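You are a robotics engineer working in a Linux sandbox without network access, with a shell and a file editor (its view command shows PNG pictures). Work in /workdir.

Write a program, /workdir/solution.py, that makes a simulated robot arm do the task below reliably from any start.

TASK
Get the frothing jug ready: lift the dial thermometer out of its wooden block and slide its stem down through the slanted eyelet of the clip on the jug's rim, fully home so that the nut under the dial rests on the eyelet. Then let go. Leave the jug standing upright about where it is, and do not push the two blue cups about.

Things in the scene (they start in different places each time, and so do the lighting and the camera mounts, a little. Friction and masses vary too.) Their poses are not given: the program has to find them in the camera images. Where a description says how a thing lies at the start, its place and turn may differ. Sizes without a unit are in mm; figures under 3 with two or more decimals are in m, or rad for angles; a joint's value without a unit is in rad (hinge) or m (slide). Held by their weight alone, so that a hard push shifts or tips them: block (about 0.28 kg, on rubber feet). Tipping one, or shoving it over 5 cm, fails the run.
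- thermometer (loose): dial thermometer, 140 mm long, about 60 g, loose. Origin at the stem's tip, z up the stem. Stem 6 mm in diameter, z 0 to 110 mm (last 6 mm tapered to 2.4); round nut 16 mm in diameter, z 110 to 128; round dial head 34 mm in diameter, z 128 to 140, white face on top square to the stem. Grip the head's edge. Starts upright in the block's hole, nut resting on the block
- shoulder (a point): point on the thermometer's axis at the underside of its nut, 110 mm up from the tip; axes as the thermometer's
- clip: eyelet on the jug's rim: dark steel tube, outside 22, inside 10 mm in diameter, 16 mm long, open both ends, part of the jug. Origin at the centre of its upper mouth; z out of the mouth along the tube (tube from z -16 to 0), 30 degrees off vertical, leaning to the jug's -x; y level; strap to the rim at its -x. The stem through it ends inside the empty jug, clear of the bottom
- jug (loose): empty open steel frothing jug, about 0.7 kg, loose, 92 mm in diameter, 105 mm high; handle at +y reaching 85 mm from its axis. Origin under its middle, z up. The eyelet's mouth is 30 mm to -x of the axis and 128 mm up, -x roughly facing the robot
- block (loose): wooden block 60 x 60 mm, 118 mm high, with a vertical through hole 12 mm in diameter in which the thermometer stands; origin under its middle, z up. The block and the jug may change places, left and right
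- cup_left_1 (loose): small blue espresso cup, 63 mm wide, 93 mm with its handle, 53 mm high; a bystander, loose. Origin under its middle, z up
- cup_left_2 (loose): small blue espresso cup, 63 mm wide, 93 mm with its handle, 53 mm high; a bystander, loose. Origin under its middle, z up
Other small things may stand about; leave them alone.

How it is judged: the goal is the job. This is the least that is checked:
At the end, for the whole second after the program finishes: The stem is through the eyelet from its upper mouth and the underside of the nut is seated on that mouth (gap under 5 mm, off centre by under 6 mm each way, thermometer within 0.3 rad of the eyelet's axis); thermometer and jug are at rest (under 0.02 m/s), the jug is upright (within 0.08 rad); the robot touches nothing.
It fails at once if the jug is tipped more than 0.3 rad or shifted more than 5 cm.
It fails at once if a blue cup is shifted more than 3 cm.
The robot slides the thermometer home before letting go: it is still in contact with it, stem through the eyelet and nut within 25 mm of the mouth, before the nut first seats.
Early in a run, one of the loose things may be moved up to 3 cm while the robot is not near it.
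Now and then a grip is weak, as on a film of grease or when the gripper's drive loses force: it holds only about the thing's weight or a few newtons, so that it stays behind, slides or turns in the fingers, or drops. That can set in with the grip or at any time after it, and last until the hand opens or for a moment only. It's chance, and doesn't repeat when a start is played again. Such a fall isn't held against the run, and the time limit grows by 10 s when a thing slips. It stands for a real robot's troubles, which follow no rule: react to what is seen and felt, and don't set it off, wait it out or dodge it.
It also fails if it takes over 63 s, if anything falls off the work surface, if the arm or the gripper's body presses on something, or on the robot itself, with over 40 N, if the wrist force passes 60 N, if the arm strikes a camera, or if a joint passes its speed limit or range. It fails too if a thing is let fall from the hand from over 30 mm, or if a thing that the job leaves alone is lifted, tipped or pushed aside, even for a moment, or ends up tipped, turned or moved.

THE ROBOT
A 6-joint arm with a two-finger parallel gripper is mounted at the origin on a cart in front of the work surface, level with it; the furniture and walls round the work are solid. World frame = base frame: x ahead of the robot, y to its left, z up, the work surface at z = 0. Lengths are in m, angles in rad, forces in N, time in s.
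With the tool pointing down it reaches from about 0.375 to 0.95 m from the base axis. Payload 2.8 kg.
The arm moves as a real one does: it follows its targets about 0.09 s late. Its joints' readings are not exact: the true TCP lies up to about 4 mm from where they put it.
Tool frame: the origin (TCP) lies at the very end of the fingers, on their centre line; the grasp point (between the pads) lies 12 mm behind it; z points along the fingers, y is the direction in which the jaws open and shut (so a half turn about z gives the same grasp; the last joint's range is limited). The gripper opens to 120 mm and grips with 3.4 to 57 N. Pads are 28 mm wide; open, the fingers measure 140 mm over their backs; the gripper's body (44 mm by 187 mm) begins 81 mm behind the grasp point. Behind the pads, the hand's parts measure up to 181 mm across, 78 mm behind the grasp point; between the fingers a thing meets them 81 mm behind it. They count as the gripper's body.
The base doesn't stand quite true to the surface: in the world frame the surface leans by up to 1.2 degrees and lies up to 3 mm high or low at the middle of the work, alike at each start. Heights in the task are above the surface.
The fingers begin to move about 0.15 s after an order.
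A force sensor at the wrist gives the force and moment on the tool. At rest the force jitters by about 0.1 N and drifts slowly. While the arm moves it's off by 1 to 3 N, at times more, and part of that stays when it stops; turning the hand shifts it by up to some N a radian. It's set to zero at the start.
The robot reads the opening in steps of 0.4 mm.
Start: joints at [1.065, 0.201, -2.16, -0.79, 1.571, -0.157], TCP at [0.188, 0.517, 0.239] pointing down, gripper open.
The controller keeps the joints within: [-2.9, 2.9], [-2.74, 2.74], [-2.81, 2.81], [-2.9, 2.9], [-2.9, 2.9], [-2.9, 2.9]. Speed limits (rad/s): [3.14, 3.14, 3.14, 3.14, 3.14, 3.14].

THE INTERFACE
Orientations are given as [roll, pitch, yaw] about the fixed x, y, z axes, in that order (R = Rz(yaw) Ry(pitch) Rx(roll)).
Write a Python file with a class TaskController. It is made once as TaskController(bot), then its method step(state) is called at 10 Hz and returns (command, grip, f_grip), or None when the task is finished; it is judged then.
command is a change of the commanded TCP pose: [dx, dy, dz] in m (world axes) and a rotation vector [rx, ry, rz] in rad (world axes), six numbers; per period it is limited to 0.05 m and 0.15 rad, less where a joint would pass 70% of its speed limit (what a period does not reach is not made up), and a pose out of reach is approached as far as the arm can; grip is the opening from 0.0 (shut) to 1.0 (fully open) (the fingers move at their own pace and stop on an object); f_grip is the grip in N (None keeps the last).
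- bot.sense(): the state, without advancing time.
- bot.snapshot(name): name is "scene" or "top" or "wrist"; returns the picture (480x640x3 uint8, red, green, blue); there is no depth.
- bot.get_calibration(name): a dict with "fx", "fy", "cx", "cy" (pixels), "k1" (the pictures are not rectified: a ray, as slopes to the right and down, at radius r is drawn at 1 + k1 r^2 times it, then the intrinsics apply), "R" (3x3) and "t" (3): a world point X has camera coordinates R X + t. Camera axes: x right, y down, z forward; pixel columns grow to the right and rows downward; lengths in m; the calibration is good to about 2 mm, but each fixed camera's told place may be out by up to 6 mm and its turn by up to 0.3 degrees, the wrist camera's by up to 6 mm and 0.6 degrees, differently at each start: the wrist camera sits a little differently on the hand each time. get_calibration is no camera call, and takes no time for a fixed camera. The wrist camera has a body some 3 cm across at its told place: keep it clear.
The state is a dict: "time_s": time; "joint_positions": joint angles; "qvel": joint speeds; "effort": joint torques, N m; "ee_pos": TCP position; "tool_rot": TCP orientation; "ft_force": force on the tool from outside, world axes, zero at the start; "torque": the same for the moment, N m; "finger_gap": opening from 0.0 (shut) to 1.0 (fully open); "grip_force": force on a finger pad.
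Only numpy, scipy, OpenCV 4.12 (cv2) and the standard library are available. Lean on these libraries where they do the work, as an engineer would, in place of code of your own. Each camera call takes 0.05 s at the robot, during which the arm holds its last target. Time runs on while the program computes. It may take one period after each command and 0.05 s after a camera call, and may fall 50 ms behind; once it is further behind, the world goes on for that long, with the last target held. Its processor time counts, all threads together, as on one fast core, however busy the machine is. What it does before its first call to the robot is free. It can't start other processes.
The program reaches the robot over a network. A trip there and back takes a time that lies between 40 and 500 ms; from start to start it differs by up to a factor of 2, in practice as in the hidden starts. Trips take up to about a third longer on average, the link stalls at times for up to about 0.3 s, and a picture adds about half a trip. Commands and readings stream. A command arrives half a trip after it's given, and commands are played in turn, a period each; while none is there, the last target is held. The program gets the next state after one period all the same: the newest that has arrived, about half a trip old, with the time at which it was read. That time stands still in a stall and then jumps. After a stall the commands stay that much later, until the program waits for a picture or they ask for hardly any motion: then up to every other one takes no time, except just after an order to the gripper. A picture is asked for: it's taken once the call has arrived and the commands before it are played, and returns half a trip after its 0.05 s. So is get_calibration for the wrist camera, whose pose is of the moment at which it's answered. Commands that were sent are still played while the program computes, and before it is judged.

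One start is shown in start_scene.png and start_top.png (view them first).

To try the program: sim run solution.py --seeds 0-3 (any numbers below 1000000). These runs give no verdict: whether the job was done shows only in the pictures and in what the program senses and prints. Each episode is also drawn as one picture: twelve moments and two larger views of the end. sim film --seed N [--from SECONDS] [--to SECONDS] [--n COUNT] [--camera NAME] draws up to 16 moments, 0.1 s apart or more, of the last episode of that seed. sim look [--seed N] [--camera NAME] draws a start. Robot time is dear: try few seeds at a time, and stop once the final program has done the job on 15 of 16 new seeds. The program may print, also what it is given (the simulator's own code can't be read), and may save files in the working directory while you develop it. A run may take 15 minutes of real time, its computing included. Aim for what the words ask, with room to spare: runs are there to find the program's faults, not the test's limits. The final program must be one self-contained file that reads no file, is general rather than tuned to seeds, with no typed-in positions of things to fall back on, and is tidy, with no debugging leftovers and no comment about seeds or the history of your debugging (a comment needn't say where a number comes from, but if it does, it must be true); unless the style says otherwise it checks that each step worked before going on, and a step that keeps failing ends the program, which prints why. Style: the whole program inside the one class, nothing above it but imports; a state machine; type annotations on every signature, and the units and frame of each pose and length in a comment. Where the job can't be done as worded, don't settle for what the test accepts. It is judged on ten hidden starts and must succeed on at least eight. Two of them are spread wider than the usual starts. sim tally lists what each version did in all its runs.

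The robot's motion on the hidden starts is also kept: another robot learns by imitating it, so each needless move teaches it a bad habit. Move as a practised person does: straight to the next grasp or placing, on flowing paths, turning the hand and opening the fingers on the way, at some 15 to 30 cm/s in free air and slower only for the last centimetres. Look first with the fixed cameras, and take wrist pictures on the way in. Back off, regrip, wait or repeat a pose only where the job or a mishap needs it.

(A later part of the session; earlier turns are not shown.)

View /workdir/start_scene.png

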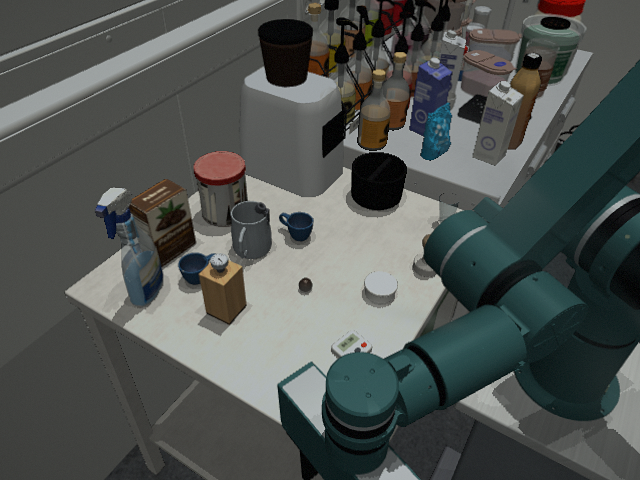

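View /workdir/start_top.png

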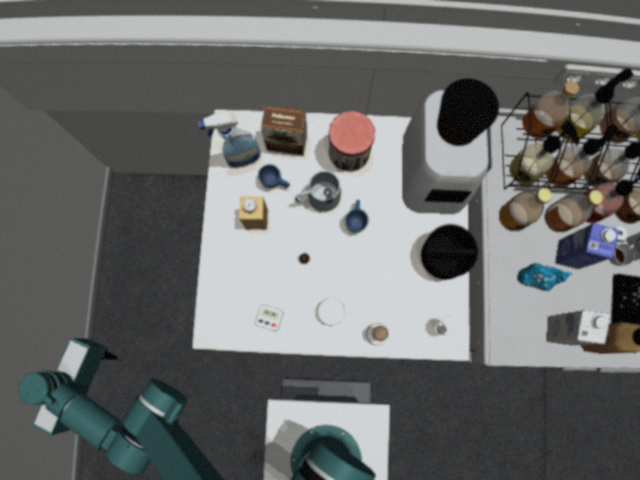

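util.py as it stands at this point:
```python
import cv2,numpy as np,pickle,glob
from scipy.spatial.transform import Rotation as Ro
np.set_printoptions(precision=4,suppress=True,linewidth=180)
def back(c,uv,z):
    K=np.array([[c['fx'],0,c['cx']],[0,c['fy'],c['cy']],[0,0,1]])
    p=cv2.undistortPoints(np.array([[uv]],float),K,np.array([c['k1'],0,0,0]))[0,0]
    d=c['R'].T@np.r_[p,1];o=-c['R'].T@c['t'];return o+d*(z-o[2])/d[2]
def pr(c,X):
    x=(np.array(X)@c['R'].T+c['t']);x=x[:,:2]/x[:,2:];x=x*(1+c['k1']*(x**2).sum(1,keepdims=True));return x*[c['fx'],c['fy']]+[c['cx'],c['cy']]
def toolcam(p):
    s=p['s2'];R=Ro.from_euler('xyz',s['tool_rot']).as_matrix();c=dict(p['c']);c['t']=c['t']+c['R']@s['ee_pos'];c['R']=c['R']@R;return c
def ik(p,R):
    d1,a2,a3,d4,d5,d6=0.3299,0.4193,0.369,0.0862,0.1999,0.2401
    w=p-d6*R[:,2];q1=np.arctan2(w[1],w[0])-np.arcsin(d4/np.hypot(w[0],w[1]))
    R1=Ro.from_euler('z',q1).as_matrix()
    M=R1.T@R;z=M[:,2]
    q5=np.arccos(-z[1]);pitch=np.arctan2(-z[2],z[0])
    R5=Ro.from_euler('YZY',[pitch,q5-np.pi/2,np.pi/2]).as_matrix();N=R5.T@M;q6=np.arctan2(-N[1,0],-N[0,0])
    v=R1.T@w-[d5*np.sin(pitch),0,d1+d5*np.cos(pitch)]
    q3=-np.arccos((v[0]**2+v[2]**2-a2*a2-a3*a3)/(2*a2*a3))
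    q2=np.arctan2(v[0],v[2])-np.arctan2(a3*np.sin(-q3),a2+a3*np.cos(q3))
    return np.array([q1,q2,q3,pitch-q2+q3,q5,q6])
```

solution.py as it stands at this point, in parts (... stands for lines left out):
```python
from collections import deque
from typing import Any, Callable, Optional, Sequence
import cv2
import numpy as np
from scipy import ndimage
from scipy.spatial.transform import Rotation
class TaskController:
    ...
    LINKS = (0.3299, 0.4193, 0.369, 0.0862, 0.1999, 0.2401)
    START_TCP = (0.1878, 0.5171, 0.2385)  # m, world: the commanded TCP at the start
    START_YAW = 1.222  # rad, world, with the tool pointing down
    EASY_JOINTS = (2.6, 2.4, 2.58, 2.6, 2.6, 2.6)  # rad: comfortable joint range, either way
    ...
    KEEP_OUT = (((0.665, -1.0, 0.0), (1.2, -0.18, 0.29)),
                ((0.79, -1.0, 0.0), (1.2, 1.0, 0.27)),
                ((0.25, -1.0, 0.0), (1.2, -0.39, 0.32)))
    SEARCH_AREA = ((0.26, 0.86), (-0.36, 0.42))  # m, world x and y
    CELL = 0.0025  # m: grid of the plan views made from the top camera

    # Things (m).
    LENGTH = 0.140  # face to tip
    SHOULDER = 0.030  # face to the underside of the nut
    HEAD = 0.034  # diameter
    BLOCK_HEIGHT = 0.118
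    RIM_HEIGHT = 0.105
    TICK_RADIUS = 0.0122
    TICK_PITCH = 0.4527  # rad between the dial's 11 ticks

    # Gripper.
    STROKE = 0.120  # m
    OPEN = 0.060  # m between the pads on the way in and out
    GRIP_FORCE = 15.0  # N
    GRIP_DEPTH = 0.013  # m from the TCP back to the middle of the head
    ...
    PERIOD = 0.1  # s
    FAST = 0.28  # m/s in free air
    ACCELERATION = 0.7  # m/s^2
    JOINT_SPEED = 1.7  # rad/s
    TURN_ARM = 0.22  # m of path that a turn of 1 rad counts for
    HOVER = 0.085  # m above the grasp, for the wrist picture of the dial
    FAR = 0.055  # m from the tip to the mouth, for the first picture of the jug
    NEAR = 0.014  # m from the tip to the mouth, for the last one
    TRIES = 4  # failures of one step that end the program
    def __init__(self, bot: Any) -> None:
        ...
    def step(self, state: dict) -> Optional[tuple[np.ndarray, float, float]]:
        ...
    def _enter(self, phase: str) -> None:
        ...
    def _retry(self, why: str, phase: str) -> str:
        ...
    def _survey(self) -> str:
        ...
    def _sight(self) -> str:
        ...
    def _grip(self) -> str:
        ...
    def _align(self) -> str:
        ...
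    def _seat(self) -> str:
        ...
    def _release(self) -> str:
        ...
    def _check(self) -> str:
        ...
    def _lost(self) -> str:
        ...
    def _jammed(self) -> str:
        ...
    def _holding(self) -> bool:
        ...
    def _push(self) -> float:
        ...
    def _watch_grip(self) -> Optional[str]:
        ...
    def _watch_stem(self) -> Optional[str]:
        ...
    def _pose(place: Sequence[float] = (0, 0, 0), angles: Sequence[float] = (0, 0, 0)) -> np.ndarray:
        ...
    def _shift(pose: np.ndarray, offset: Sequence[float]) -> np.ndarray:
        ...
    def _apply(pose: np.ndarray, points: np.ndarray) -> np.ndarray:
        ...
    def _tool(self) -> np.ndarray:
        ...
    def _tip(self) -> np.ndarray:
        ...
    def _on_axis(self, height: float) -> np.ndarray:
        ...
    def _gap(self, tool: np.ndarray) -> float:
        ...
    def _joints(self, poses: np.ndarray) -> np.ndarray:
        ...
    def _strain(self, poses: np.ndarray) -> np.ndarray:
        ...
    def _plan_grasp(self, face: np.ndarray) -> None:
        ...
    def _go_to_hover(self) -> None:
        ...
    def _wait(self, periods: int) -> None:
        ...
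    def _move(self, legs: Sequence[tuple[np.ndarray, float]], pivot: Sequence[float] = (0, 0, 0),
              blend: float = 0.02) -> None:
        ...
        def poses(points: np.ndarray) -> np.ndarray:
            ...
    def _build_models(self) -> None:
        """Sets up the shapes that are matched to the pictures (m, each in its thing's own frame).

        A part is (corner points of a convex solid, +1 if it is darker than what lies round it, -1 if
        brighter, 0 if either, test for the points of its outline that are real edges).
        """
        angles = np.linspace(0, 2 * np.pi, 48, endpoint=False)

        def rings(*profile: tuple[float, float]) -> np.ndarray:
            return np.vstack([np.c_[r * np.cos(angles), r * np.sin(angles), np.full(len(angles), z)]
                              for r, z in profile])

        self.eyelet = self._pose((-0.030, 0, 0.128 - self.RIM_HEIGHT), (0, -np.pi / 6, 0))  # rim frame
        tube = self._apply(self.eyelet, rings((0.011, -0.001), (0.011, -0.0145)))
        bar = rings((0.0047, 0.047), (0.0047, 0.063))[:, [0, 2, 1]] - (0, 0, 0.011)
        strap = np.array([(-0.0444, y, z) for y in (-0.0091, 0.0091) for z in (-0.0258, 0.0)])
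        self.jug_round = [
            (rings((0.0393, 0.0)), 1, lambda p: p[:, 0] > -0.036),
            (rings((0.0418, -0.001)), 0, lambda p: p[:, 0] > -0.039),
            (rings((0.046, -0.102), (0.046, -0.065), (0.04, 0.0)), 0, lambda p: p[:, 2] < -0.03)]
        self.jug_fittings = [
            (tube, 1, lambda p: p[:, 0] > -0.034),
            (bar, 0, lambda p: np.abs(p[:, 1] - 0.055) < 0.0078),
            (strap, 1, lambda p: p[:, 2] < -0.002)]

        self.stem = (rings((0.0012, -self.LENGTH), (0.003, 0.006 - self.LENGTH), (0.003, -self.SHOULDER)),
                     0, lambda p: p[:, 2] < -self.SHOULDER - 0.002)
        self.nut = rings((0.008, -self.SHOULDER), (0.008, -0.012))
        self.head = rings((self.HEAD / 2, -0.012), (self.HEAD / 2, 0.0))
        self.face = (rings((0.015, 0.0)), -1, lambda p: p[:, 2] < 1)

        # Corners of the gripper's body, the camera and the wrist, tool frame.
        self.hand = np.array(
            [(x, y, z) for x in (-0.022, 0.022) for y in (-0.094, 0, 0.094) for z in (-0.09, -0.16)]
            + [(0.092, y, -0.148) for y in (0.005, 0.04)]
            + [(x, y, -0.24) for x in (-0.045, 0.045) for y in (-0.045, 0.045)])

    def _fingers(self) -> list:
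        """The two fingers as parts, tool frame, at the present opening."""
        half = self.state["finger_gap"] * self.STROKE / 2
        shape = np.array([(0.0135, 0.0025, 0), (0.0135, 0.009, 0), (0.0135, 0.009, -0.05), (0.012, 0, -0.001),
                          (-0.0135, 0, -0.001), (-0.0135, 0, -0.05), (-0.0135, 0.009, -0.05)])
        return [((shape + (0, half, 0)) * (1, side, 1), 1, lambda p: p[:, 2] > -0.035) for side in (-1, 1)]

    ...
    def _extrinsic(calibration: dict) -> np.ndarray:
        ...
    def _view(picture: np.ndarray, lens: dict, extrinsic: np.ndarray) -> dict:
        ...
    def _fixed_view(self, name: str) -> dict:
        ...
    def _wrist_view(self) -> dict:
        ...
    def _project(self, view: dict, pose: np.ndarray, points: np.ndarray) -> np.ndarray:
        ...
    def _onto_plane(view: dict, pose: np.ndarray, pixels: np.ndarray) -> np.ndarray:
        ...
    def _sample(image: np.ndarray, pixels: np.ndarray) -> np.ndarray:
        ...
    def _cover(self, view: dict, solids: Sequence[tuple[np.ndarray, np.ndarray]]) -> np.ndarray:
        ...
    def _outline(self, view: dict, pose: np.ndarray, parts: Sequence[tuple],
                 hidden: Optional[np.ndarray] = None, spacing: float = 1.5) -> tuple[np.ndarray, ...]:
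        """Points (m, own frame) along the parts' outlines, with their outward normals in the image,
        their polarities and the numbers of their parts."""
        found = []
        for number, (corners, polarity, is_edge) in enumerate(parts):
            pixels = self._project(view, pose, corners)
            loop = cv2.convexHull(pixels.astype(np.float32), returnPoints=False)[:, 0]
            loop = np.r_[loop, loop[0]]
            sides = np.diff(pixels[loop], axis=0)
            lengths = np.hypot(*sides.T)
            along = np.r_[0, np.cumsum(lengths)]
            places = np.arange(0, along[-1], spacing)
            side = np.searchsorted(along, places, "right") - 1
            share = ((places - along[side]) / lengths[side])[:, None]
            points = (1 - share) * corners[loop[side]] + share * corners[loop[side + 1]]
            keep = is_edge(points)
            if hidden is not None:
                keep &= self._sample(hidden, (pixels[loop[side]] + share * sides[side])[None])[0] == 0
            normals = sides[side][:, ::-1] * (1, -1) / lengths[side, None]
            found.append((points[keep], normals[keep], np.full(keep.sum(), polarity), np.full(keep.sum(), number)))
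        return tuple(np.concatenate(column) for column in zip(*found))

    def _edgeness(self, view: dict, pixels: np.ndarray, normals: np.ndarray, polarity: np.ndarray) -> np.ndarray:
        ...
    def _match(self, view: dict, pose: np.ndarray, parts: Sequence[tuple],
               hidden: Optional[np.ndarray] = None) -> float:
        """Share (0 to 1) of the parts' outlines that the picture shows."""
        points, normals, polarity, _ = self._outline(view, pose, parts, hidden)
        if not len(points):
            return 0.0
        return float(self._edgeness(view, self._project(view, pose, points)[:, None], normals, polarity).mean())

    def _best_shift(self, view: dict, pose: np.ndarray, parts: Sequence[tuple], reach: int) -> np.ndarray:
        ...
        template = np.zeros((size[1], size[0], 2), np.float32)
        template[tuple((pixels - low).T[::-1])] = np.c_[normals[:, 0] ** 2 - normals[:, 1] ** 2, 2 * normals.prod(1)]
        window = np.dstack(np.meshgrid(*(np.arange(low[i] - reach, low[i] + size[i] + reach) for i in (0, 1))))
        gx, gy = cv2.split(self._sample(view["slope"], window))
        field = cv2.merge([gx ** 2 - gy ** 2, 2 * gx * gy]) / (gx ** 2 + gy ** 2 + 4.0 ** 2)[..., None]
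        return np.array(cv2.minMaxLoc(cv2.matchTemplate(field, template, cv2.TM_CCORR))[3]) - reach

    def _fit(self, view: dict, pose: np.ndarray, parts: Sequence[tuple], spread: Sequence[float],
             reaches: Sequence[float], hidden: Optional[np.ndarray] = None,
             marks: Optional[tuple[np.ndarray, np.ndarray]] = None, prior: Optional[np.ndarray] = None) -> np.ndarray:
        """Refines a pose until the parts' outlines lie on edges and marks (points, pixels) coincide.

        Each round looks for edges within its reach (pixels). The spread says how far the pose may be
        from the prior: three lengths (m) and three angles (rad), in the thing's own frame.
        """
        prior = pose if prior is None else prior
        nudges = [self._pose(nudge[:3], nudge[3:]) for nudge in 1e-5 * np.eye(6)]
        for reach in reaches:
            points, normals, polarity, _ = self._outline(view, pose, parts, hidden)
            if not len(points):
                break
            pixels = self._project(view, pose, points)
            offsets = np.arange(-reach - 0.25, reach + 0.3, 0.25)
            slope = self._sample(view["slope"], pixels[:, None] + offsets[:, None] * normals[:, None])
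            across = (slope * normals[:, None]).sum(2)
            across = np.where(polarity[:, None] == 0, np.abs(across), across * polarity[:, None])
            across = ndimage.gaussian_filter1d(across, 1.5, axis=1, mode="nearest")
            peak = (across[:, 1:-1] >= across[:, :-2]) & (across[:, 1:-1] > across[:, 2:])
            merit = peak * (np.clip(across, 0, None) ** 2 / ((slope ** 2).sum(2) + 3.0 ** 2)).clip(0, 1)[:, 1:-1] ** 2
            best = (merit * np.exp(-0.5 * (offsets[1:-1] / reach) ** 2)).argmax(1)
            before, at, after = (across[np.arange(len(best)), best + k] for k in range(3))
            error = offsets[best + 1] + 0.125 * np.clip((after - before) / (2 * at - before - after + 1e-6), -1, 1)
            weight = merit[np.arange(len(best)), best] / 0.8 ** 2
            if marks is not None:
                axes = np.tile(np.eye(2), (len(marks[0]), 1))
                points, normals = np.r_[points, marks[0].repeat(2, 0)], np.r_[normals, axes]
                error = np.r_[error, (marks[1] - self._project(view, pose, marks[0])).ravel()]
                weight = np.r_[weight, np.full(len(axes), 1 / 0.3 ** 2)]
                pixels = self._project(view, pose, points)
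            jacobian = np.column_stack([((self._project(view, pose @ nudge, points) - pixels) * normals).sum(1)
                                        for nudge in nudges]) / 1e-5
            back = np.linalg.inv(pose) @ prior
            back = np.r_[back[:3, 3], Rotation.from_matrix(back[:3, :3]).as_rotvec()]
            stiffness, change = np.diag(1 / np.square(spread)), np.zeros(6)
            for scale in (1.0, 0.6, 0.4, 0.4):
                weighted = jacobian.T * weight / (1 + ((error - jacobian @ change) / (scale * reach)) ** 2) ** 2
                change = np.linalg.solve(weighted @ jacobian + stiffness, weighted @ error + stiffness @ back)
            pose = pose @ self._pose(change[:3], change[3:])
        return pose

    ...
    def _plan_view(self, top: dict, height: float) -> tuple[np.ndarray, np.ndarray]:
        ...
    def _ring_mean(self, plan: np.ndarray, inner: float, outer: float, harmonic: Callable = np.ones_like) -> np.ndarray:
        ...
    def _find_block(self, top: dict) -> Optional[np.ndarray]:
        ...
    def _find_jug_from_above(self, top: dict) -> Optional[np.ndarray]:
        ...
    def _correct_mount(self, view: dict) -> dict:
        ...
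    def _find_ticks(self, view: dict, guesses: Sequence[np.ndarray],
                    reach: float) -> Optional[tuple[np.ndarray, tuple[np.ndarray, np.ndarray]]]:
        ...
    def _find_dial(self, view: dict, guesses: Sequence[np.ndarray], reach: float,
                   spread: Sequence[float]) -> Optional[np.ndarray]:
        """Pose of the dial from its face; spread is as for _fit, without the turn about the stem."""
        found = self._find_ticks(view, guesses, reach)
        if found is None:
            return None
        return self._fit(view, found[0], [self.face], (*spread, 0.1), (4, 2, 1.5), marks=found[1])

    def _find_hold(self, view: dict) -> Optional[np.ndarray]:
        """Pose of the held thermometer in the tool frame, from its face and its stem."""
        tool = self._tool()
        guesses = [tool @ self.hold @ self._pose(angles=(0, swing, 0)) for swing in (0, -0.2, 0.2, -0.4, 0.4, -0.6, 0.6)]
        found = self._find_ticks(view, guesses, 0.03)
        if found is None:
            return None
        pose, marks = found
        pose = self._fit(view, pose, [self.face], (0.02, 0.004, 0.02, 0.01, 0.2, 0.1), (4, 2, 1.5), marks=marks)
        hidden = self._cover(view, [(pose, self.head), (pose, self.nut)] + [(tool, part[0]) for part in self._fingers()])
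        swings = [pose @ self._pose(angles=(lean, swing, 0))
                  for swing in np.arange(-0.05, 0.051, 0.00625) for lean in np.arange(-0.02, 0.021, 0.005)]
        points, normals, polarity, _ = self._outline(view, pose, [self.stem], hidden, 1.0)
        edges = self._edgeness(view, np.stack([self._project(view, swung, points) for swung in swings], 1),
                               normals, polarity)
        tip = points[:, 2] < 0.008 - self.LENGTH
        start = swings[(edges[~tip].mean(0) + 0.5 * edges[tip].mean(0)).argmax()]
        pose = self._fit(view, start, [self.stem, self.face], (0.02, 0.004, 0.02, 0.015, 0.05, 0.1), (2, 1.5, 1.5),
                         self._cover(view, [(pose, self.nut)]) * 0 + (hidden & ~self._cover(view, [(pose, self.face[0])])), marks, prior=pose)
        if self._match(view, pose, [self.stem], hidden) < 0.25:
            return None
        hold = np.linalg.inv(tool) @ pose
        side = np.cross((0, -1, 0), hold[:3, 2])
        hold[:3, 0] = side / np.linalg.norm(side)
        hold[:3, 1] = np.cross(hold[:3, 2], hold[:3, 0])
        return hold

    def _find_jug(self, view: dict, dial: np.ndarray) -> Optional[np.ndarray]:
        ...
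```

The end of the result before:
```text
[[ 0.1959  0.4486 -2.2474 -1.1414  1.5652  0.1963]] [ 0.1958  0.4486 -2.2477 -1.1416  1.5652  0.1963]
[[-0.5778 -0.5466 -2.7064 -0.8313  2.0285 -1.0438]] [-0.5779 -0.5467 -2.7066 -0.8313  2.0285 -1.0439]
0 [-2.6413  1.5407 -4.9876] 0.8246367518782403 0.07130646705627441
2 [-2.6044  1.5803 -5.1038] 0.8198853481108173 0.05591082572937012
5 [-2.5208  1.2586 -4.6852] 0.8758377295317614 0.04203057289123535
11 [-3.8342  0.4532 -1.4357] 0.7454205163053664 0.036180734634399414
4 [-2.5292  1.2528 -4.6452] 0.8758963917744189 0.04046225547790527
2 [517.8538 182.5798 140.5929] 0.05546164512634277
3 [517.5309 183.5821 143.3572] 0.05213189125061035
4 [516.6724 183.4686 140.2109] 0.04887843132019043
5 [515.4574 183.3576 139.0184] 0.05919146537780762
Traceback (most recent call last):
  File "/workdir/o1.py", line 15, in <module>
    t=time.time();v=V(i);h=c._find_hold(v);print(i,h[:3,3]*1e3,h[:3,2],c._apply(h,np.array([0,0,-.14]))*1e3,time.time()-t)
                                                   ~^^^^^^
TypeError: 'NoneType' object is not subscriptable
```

```bash
cd /workdir; cat > m6.py <<'E'
from util import *
from solution import TaskController as T
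from scipy.optimize import least_squares
from scipy import ndimage as nd
L,P=pickle.load(open('d/ex1.pkl','rb'));c=T(None)
def shape(g):
    xa,ya,yb,xc,yc,xd,zd,xe,yd,ye=g
    return np.array([(xa,ya,0),(xa,yb,0),(xc,yc,-.05),(xd,yd,zd),(-xd,yd,zd),(-xe,ye,-.05)])
g0=np.array([.0135,.0025,.009,.0135,.009,.0125,-.001,.0135,0,0]);x=np.r_[.0035,0,0,0,0,0,g0];x0=x.copy();sig=np.r_[[.003]*3,[.005]*3,[.003]*6,.001,.003,.0003,.0003]
def cam(p,d):
    c=toolcam(p);Q=Ro.from_rotvec(d[3:]).as_matrix();c['t']=Q@(c['t']-c['R']@d[:3]);c['R']=Q@c['R'];return c
def fing(x,i,sd): return (shape(x[6:])+[0,P[i]['s']['finger_gap']*.06,0])*[1,sd,1]
I=(3,4,5,11,12)
for w in (6,4,3,2,2,2):
    obs=[]
    for i in I:
        cm=cam(P[i],x[:6]);g=nd.gaussian_filter(P[i]['im'].mean(2),.6)
        for sd in(-1,1):
            X=fing(x,i,sd);uv=pr(cm,X);h=cv2.convexHull(uv.astype('f'),returnPoints=False)[:,0];h=np.r_[h,h[0]];d=np.diff(uv[h],axis=0);l=np.r_[0,np.cumsum(np.hypot(*d.T))]
            s=np.arange(0,l[-1],1.5);j=np.searchsorted(l,s,'right')-1;f=((s-l[j])/(l[j+1]-l[j]))[:,None];a,b=h[j],h[j+1];Y=X[a]*(1-f)+X[b]*f;n=np.c_[d[j,1],-d[j,0]];n/=np.hypot(*n.T)[:,None]
            p=pr(cm,Y);o=np.arange(-w,w+.1,.1);Z=p[:,None]+o[:,None]*n[:,None]
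            S=lambda Z:nd.map_coordinates(g,[Z[...,1],Z[...,0]],order=3)
            D=S(Z+n[:,None]*.5)-S(Z-n[:,None]*.5);q=D.argmax(1);ok=(Y[:,2]>-.04)&(D.max(1)>6)&(q>0)&(q<len(o)-1)
            obs.append((i,sd,a[ok],b[ok],f[ok],n[ok],(p+o[q][:,None]*n)[ok]))
    def res(x):
        e=np.concatenate([((pr(cam(P[i],x[:6]),fing(x,i,sd)[a]*(1-f)+fing(x,i,sd)[b]*f)-m)*n).sum(1) for i,sd,a,b,f,n,m in obs])
        return np.r_[np.sign(e)*.7*np.sqrt(np.log1p((e/.7)**2)),(x-x0)/sig*1.5]
    r=least_squares(res,x,x_scale=.001);x=r.x
print(x[:6]*1e3,shape(x[6:])*1e3,np.median(abs(r.fun)),[P[i]['s']['finger_gap']*120 for i in I])
out=[]
for i in (3,5,11):
    im=cv2.resize(cv2.convertScaleAbs(np.sqrt(P[i]['im'][280:,:,::-1]/255.)*300),None,fx=3,fy=3,interpolation=cv2.INTER_NEAREST)
    for sd in(-1,1): cv2.polylines(im,[cv2.convexHull(((pr(cam(P[i],x[:6]),fing(x,i,sd))-[0,280]+.5)*3).astype(np.int32))],True,(0,0,255))
    out.append(im)
cv2.imwrite('d/a.png',np.vstack(out))
# face radius against the ticks
c.lens=P[3]['c'];c.state=P[3]['s2'];c.mount=c._extrinsic(cam(P[3],x[:6]))
for i in (2,3,4,5,6,7,8):
    c.state=P[i]['s'];v=c._view(P[i]['im'],c.lens,c.mount@np.linalg.inv(c._tool()))
    gs=c._pose((.51,.2,.148)) if i<7 else c._tool()@c._pose((0,0,-.011),(np.pi,0,0))
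    f=c._find_ticks(v,[gs],.05)
    if f is None: print(i,None);continue
    r=least_squares(lambda y:(c._project(v,f[0]@c._pose(y[:3],y[3:]*[i>4,i>4,1]),f[1][0])-f[1][1]).ravel(),np.zeros(6),x_scale=.001);po=f[0]@c._pose(r.x[:3],r.x[3:]*[i>4,i>4,1])
    t=np.linspace(0,6.28,60);rr=np.arange(.014,.0165,.00005);G=[(lambda u:c._sample(v['grey'],u[None]).mean())(c._project(v,po,np.c_[q*np.cos(t),q*np.sin(t),0*t])) for q in rr]
    print(i,len(f[1][0]),po[:3,3]*1e3,(np.linalg.inv(c._tool())@po)[:3,2:].T,r.fun.std(),rr[nd.gaussian_filter1d(np.gradient(G),3).argmin()])
E
OMP_NUM_THREADS=1 python3 m6.py
```

View /workdir/d/a.png

```text
[ 3.0446 -1.7122  2.7037 -1.0975 -4.1891 -5.9283] [[ 13.6297   3.2527   0.    ]
 [ 13.6297   9.128    0.    ]
 [ 13.2602  10.8044 -50.    ]
 [ 12.0188  -0.195   -2.6036]
 [-12.0188  -0.195   -2.6036]
 [-11.6545  -0.4206 -50.    ]] 0.2869074418384171 [119.8141239173884, 71.809127248501, 71.809127248501, 33.32578281145903, 33.32578281145903]
2 11 [519.0751 181.7402 143.6749] [[ 0.0167  0.0021 -0.9999]
 [ 0.0001  0.0077  0.123 ]] 0.10545161748739078 0.014549999999999997
3 11 [518.7269 182.7594 146.3031] [[ 0.0164  0.0025 -0.9999]
 [-0.0005  0.0065  0.1204]] 0.07897047306813738 0.014449999999999998
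4 11 [518.3884 182.9602 144.37  ] [[ 0.0151  0.0027 -0.9999]
 [ 0.0001  0.0062  0.0424]] 0.0920545189361502 0.014399999999999998
5 11 [518.3005 182.9642 145.1091] [[ 0.0069 -0.0115 -0.9999]
 [ 0.001   0.0062 -0.0074]] 0.07471601458157262 0.014449999999999998
6 11 [518.0423 188.9328 145.7534] [[ 0.0041 -0.0656 -0.9978]
 [ 0.0004 -0.0004 -0.0078]] 0.06791718404952994 0.014499999999999997
7 11 [515.8477 189.0275 291.3868] [[ 0.0112 -0.063  -0.998 ]
 [ 0.0004 -0.0004 -0.0078]] 0.060578839201877725 0.014499999999999997
8 11 [466.3118 -97.0292 308.5082] [[ 0.0206 -0.0684 -0.9974]
 [ 0.0006 -0.0004 -0.008 ]] 0.08634177448926741 0.014449999999999998
```

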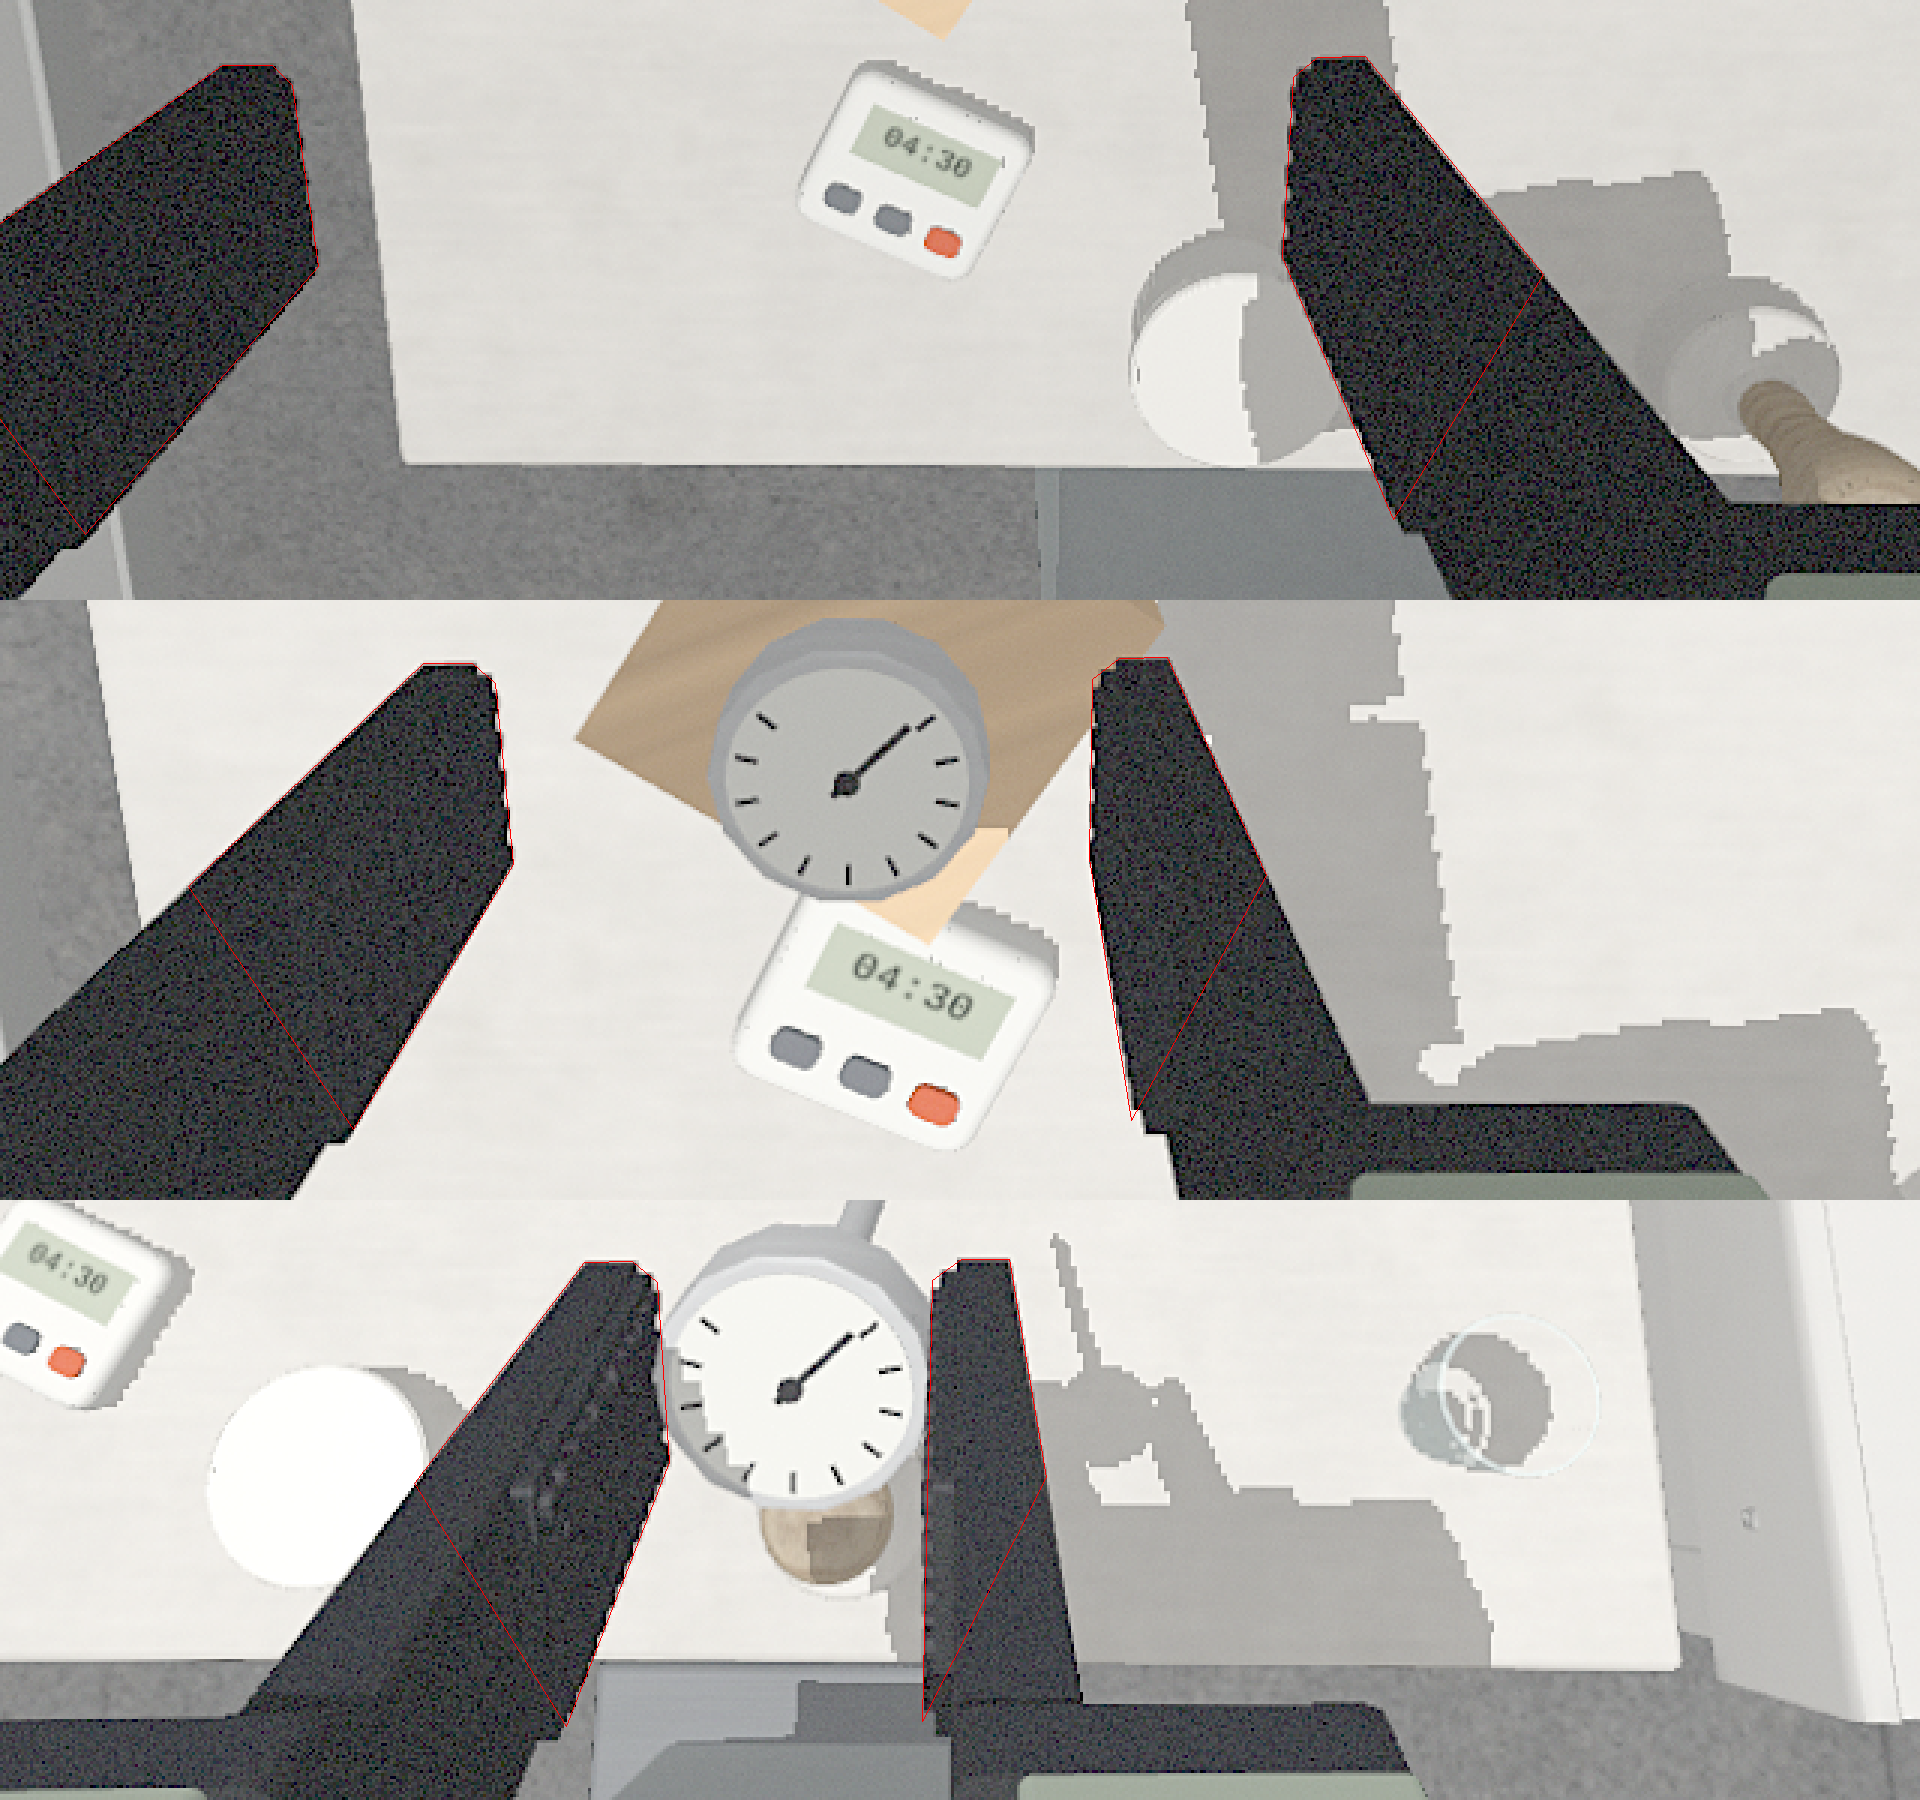

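```bash
cd /workdir; python3 - <<'E'
s=open('solution.py').read()
s=s.replace("TICK_RADIUS = 0.0122","TICK_RADIUS = 0.01224").replace("rings((0.015, 0.0))","rings((0.01445, 0.0))")
a=s.index("        shape = np.array([(0.0135");b=s.index("        return [((shape")
s=s[:a]+"""        shape = np.array([(0.0136, 0.0033, 0), (0.0136, 0.0091, 0), (0.0133, 0.0108, -0.05),
                          (0.012, -0.0002, -0.0026), (-0.012, -0.0002, -0.0026), (-0.0117, -0.0004, -0.05)])
"""+s[b:]
s=s.replace("lambda p: p[:, 2] > -0.035","lambda p: p[:, 2] > -0.04")
a=s.index("        pose = self._fit(view, pose, [self.face], (0.02");b=s.index("        if self._match(view, pose, [self.stem], hidden)")
s=s[:a]+"""        spread = (0.02, 0.02, 0.02, 0.1, 0.2, 0.1)
        pose = self._fit(view, pose, [], spread, (8, 4, 2, 1), marks=marks)
        hidden = self._cover(view, [(pose, self.head), (pose, self.nut)] + [(tool, part[0]) for part in self._fingers()])
        turns = np.arange(-0.025, 0.026, 0.005)
        swings = [pose @ self._pose(angles=(lean, swing, 0)) for swing in turns for lean in turns]
        points, normals, polarity, _ = self._outline(view, pose, [self.stem], hidden, 1.0)
        edges = self._edgeness(view, np.stack([self._project(view, swung, points) for swung in swings], 1),
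                               normals, polarity)
        tip = points[:, 2] < 0.008 - self.LENGTH
        start = swings[(edges[~tip].mean(0) + 0.5 * edges[tip].mean(0)).argmax()]
        pose = self._fit(view, start, [self.stem], spread, (2, 1.5, 1.5), hidden, marks, pose)
"""+s[b:]
s=s.replace("        found = []\n        for number","        found = [(np.zeros((0, 3)), np.zeros((0, 2)), np.zeros(0), np.zeros(0))]\n        for number")
a=s.index("            points, normals, polarity, _ = self._outline(view, pose, parts, hidden)\n            if not len(points):\n                break");b=s.index("            jacobian = np.column_stack")
s=s[:a]+"""            points, normals, error, weight = self._edges(view, pose, parts, hidden, reach)
            if marks is not None:
                axes = np.tile(np.eye(2), (len(marks[0]), 1))
                points, normals = np.r_[points, marks[0].repeat(2, 0)], np.r_[normals, axes]
                error = np.r_[error, (marks[1] - self._project(view, pose, marks[0])).ravel()]
                weight = np.r_[weight, np.full(len(axes), 1 / 0.2 ** 2)]
            pixels = self._project(view, pose, points)
"""+s[b:]
s=s.replace("    def _fit(self",'''    def _edges(self, view: dict, pose: np.ndarray, parts: Sequence[tuple], hidden: Optional[np.ndarray],
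               reach: float) -> tuple[np.ndarray, ...]:
        """Outline points (m, own frame), their normals, the way (pixels, up to reach) along each normal
        to the picture's edge, and the weight (1/pixel^2) of that finding."""
        points, normals, polarity, _ = self._outline(view, pose, parts, hidden)
        if not len(points):
            return points, normals, np.zeros(0), np.zeros(0)
        offsets = np.arange(-reach - 0.25, reach + 0.3, 0.25)
        pixels = self._project(view, pose, points)[:, None] + offsets[:, None] * normals[:, None]
        across = (self._sample(view["slope"], pixels) * normals[:, None]).sum(2)
        across = np.where(polarity[:, None] == 0, np.abs(across), across * polarity[:, None])
        across = ndimage.gaussian_filter1d(across, 1.5, axis=1, mode="nearest")
        peak = (across[:, 1:-1] >= across[:, :-2]) & (across[:, 1:-1] > across[:, 2:])
        merit = peak * self._edgeness(view, pixels, normals, polarity)[:, 1:-1]
        rows, best = np.arange(len(points)), (merit * np.exp(-0.5 * (offsets[1:-1] / reach) ** 2)).argmax(1)
        before, at, after = (across[rows, best + k] for k in range(3))
        error = offsets[best + 1] + 0.125 * np.clip((after - before) / (2 * at - before - after + 1e-6), -1, 1)
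        return points, normals, error, merit[rows, best] / 0.8 ** 2

    def _fit(self''')
s=s.replace("found[0], [self.face], (*spread, 0.1), (4, 2, 1.5)","found[0], [], (*spread, 0.1), (8, 4, 2, 1)")
open('solution.py','w').write(s)
E
OMP_NUM_THREADS=1 python3 o1.py
```

```text
[[ 0.1959  0.4486 -2.2474 -1.1414  1.5652  0.1963]] [ 0.1958  0.4486 -2.2477 -1.1416  1.5652  0.1963]
[[-0.5778 -0.5466 -2.7064 -0.8313  2.0285 -1.0438]] [-0.5779 -0.5467 -2.7066 -0.8313  2.0285 -1.0439]
0 [-3.3478  1.4584 -3.571 ] 0.8066391400822247 0.05063199996948242
2 [-3.3418  1.4921 -3.5929] 0.7943502280248437 0.035650014877319336
5 [-3.2664  1.4147 -3.5416] 0.9198799353027977 0.027367830276489258
11 [-3.8225  1.0258 -1.6495] 0.8544758297530812 0.02438521385192871
4 [-3.2625  1.4162 -3.5366] 0.9233135882259953 0.027472734451293945
2 [518.8899 182.6901 142.822 ] 0.02482008934020996
3 [518.421  183.7199 145.0279] 0.023119688034057617
4 [518.1707 183.4832 143.285 ] 0.023626327514648438
5 [518.0265 183.22   143.8883] 0.030912160873413086
7 [ 0.1999 -0.6579 -6.8331] [ 0.0066 -0.0571 -0.9983] [ -0.7202   7.337  132.9354] 0.09474015235900879
8 [ 0.2735 -0.6466 -6.9602] [ 0.0151 -0.058  -0.9982] [ -1.8448   7.472  132.7881] 0.1835322380065918
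    [ 596.661  -108.0337   96.0388] [-0.0012 -0.0086  0.0296] 0.11557626724243164
10 [ 0.2408 -0.6495 -6.9093] [ 0.0158 -0.0575 -0.9982] [ -1.9704   7.4018 132.8415] 0.19234275817871094
    [ 597.7162 -106.7582   97.7728] [-0.0043 -0.0085  0.03  ] 0.07805180549621582
11 [ 0.241  -0.6502 -6.9208] [ 0.0129 -0.0571 -0.9983] [ -1.5718   7.3446 132.839 ] 0.16570258140563965
    [ 597.2005 -105.7949   94.5282] [ 0.0008 -0.0059  0.037 ] 0.07522344589233398
12 [ 0.3688 -0.6354 -7.1327] [ 0.013  -0.0574 -0.9983] [ -1.4546   7.4061 132.6242] 0.13247394561767578
    [ 598.5319 -106.5536   94.635 ] [-0.0057 -0.0034  0.0389] 0.08078122138977051
0 [0.52  0.185] [ 0.595 -0.105] yaw 12 grasp 23 slant 15 23 24 elbow -2.22 -2.44 -1.89 [0.] 0.16
1 [ 0.625  -0.0575] [0.6425 0.2625] yaw 0 grasp 11 slant 15 32 25 elbow -2.31 -2.22 -1.67 [0.] 0.11
2 [0.5025 0.2725] [ 0.65  -0.065] yaw -12 grasp 6 slant 15 21 26 elbow -2.17 -2.37 -1.84 [0.] 0.13
3 [ 0.5425 -0.0175] [0.5525 0.2575] yaw -24 grasp -6 slant 15 30 25 elbow -2.31 -2.28 -1.91 [0.] 0.13
4 [0.5    0.2575] [ 0.47 -0.1 ] yaw -12 grasp 6 slant 30 22 26 elbow -2.16 -2.59 -1.62 [0.] 0.16
5 [ 0.535  -0.1025] [0.5025 0.1775] yaw -12 grasp 6 slant 15 32 25 elbow -2.33 -2.58 -1.92 [0.] 0.18
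6 [0.5225 0.2825] [0.685 0.01 ] yaw 24 grasp 34 slant 15 20 25 elbow -2.17 -2.23 -1.77 [0.] 0.17
7 [ 0.4475 -0.0925] [0.605 0.16 ] yaw 0 grasp 11 slant 15 30 23 elbow -2.34 -2.42 -2.15 [0.] 0.13
8 [0.4675 0.25  ] [ 0.55   -0.0975] yaw -3 grasp 11 slant 15 21 26 elbow -2.20 -2.59 -1.95 [0.] 0.12
9 [ 0.54  -0.035] [0.5025 0.255 ] yaw 36 grasp 40 slant 15 28 23 elbow -2.32 -2.58 -1.99 [0.] 0.12
10 [0.68 0.26] [ 0.4675 -0.1025] yaw 9 grasp 115 slant 25 26 35 elbow -2.16 -2.64 -1.63 [0.] 0.14
11 [0.475  0.2975] [ 0.4175 -0.15  ] yaw -57 grasp -34 slant 30 24 28 elbow -2.16 -2.63 -1.86 [0.] 0.14
12 [ 0.62   -0.0425] [0.55  0.245] yaw -51 grasp -29 slant 15 33 26 elbow -2.31 -2.15 -1.70 [0.] 0.13
13 [ 0.5475 -0.065 ] [0.58   0.1375] yaw -33 grasp -11 slant 15 31 23 elbow -2.32 -2.33 -1.89 [0.] 0.12
14 [ 0.605 -0.155] [0.4825 0.2525] yaw 18 grasp 92 slant 20 33 32 elbow -2.36 -2.56 -2.00 [0.] 0.12
15 [0.5725 0.21  ] [ 0.4325 -0.075 ] yaw -21 grasp 0 slant 35 25 26 elbow -2.16 -2.61 -1.37 [0.] 0.16
16 [ 0.59   -0.1575] [0.5925 0.2025] yaw 18 grasp 92 slant 20 33 29 elbow -2.36 -2.38 -2.04 [0.] 0.14
17 [0.6375 0.18  ] [ 0.5325 -0.045 ] yaw 18 grasp 40 slant 15 25 24 elbow -2.18 -2.61 -1.58 [0.] 0.12
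18 [ 0.525 -0.11 ] [0.56   0.1375] yaw -30 grasp -17 slant 15 33 24 elbow -2.33 -2.40 -1.93 [0.] 0.12
19 [ 0.5   -0.145] [0.5125 0.245 ] yaw -6 grasp 11 slant 15 32 28 elbow -2.33 -2.49 -2.00 [0.] 0.13
20 [ 0.4425 -0.1225] [0.565  0.1175] yaw 30 grasp 40 slant 15 30 22 elbow -2.38 -2.52 -2.22 [0.] 0.15
21 [0.51 0.11] [0.645 0.015] yaw -3 grasp 11 slant 15 25 19 elbow -2.28 -2.39 -1.97 [0.] 0.13
22 [0.5725 0.005 ] [0.52   0.1575] yaw -9 grasp 6 slant 15 29 21 elbow -2.31 -2.57 -1.84 [0.] 0.12
23 [0.5725 0.2775] [ 0.6575 -0.04  ] yaw 18 grasp 29 slant 15 22 26 elbow -2.16 -2.31 -1.64 [0.] 0.12
24 [ 0.6425 -0.165 ] [0.455 0.24 ] yaw -39 grasp 97 slant 20 34 39 elbow -2.37 -2.42 -1.92 [0.] 0.12
25 [0.61   0.0525] [ 0.5425 -0.0775] yaw 9 grasp 23 slant 15 28 21 elbow -2.25 -2.59 -1.73 [0.] 0.13
26 [0.5375 0.1325] [0.465 0.   ] yaw -21 grasp 0 slant 30 26 21 elbow -2.19 -2.61 -1.64 [0.] 0.16
27 [ 0.5875 -0.01  ] [0.6375 0.26  ] yaw -15 grasp 0 slant 15 30 24 elbow -2.31 -2.15 -1.78 [0.] 0.18
28 [0.62 0.18] [ 0.5125 -0.0575] yaw 24 grasp 34 slant 20 25 25 elbow -2.17 -2.57 -1.54 [0.] 0.14
29 [0.54 0.12] [ 0.49   -0.0875] yaw 15 grasp 29 slant 25 25 23 elbow -2.20 -2.58 -1.74 [0.] 0.13
30 [0.45   0.2675] [ 0.5975 -0.015 ] yaw -27 grasp -6 slant 15 21 24 elbow -2.20 -2.45 -2.00 [0.] 0.14
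31 [ 0.4775 -0.005 ] [0.5225 0.13  ] yaw -21 grasp 0 slant 15 28 20 elbow -2.32 -2.55 -2.09 [0.] 0.15
32 [0.6375 0.015 ] [0.4025 0.305 ] yaw 3 grasp 46 slant 20 29 29 elbow -2.24 -2.59 -1.65 [0.] 0.13
33 [ 0.525  -0.0575] [0.5475 0.2225] yaw 0 grasp 11 slant 15 30 24 elbow -2.32 -2.48 -1.97 [0.] 0.14
34 [0.3725 0.2625] [ 0.53 -0.1 ] yaw 21 grasp 29 slant 15 17 28 elbow -2.25 -2.56 -2.13 [0.] 0.14
35 [ 0.385 -0.17 ] [0.4525 0.2275] yaw 30 grasp 40 slant 25 32 27 elbow -2.39 -2.59 -2.27 [0.] 0.13
36 [0.4725 0.1125] [ 0.48   -0.0675] yaw 36 grasp 40 slant 20 23 22 elbow -2.26 -2.59 -2.03 [0.] 0.15
37 [ 0.5675 -0.1575] [0.52 0.27] yaw 3 grasp 23 slant 5 33 29 elbow -2.40 -2.59 -1.97 [0.3] 0.15
38 [0.655 0.17 ] [ 0.5775 -0.0375] yaw 3 grasp -29 slant 15 29 24 elbow -2.19 -2.55 -1.57 [0.] 0.13
39 [0.505 0.025] [0.6275 0.0975] yaw -60 grasp -34 slant 15 30 20 elbow -2.33 -2.20 -2.01 [0.] 0.13
40 [ 0.4675 -0.0275] [0.5075 0.1725] yaw -21 grasp 0 slant 15 29 22 elbow -2.32 -2.53 -2.11 [0.] 0.14
41 [0.5425 0.1725] [ 0.6325 -0.0075] yaw 12 grasp 23 slant 15 23 21 elbow -2.21 -2.41 -1.84 [0.] 0.13
42 [0.615  0.1825] [ 0.5175 -0.0825] yaw 21 grasp 29 slant 15 25 25 elbow -2.18 -2.60 -1.63 [0.] 0.14
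43 [0.5475 0.135 ] [ 0.4675 -0.1   ] yaw 3 grasp 17 slant 30 25 24 elbow -2.18 -2.58 -1.60 [0.] 0.16
44 [0.5925 0.13  ] [ 0.5975 -0.135 ] yaw -3 grasp 11 slant 15 26 23 elbow -2.22 -2.46 -1.73 [0.] 0.13
45 [0.4675 0.12  ] [ 0.48 -0.01] yaw -12 grasp 6 slant 30 24 19 elbow -2.21 -2.58 -1.84 [0.] 0.13
46 [0.62 0.14] [ 0.51 -0.08] yaw 12 grasp 23 slant 20 26 24 elbow -2.19 -2.60 -1.56 [0.] 0.13
47 [0.4825 0.2575] [ 0.585  -0.0525] yaw 15 grasp 29 slant 15 20 25 elbow -2.19 -2.49 -1.90 [0.] 0.12
48 [0.5275 0.23  ] [ 0.445 -0.09 ] yaw -30 grasp -11 slant 30 24 25 elbow -2.16 -2.64 -1.63 [0.] 0.15
49 [0.515 0.245] [ 0.51   -0.0125] yaw 9 grasp 23 slant 25 21 24 elbow -2.16 -2.58 -1.66 [0.] 0.17
50 [0.57   0.1975] [0.4875 0.02  ] yaw 3 grasp 17 slant 25 24 22 elbow -2.17 -2.64 -1.56 [0.] 0.19
51 [ 0.6  -0.04] [0.5575 0.3025] yaw 12 grasp 23 slant 15 30 26 elbow -2.32 -2.40 -1.77 [0.] 0.17
52 [ 0.475 -0.1  ] [0.5275 0.1925] yaw -57 grasp -34 slant 15 33 26 elbow -2.35 -2.27 -2.07 [0.] 0.17
53 [ 0.505  -0.0775] [0.5375 0.285 ] yaw 18 grasp 29 slant 15 30 26 elbow -2.32 -2.48 -2.05 [0.] 0.14
54 [ 0.43   -0.1275] [0.525  0.1575] yaw -12 grasp 6 slant 15 31 24 elbow -2.36 -2.55 -2.17 [0.] 0.13
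55 [ 0.4475 -0.0075] [0.625  0.1875] yaw 24 grasp 34 slant 15 26 22 elbow -2.34 -2.37 -2.19 [0.] 0.13
56 [0.595 0.18 ] [ 0.4725 -0.0225] yaw 0 grasp 11 slant 30 25 23 elbow -2.16 -2.60 -1.40 [0.] 0.13
57 [0.58   0.1425] [ 0.455 -0.085] yaw 15 grasp 29 slant 30 25 24 elbow -2.17 -2.60 -1.51 [0.] 0.13
58 [0.5875 0.    ] [0.5925 0.305 ] yaw -54 grasp -29 slant 15 31 26 elbow -2.31 -1.98 -1.80 [0.] 0.12
59 [ 0.44  -0.155] [0.405 0.155] yaw 30 grasp 40 slant 35 32 24 elbow -2.23 -2.62 -2.06 [0.] 0.12
```

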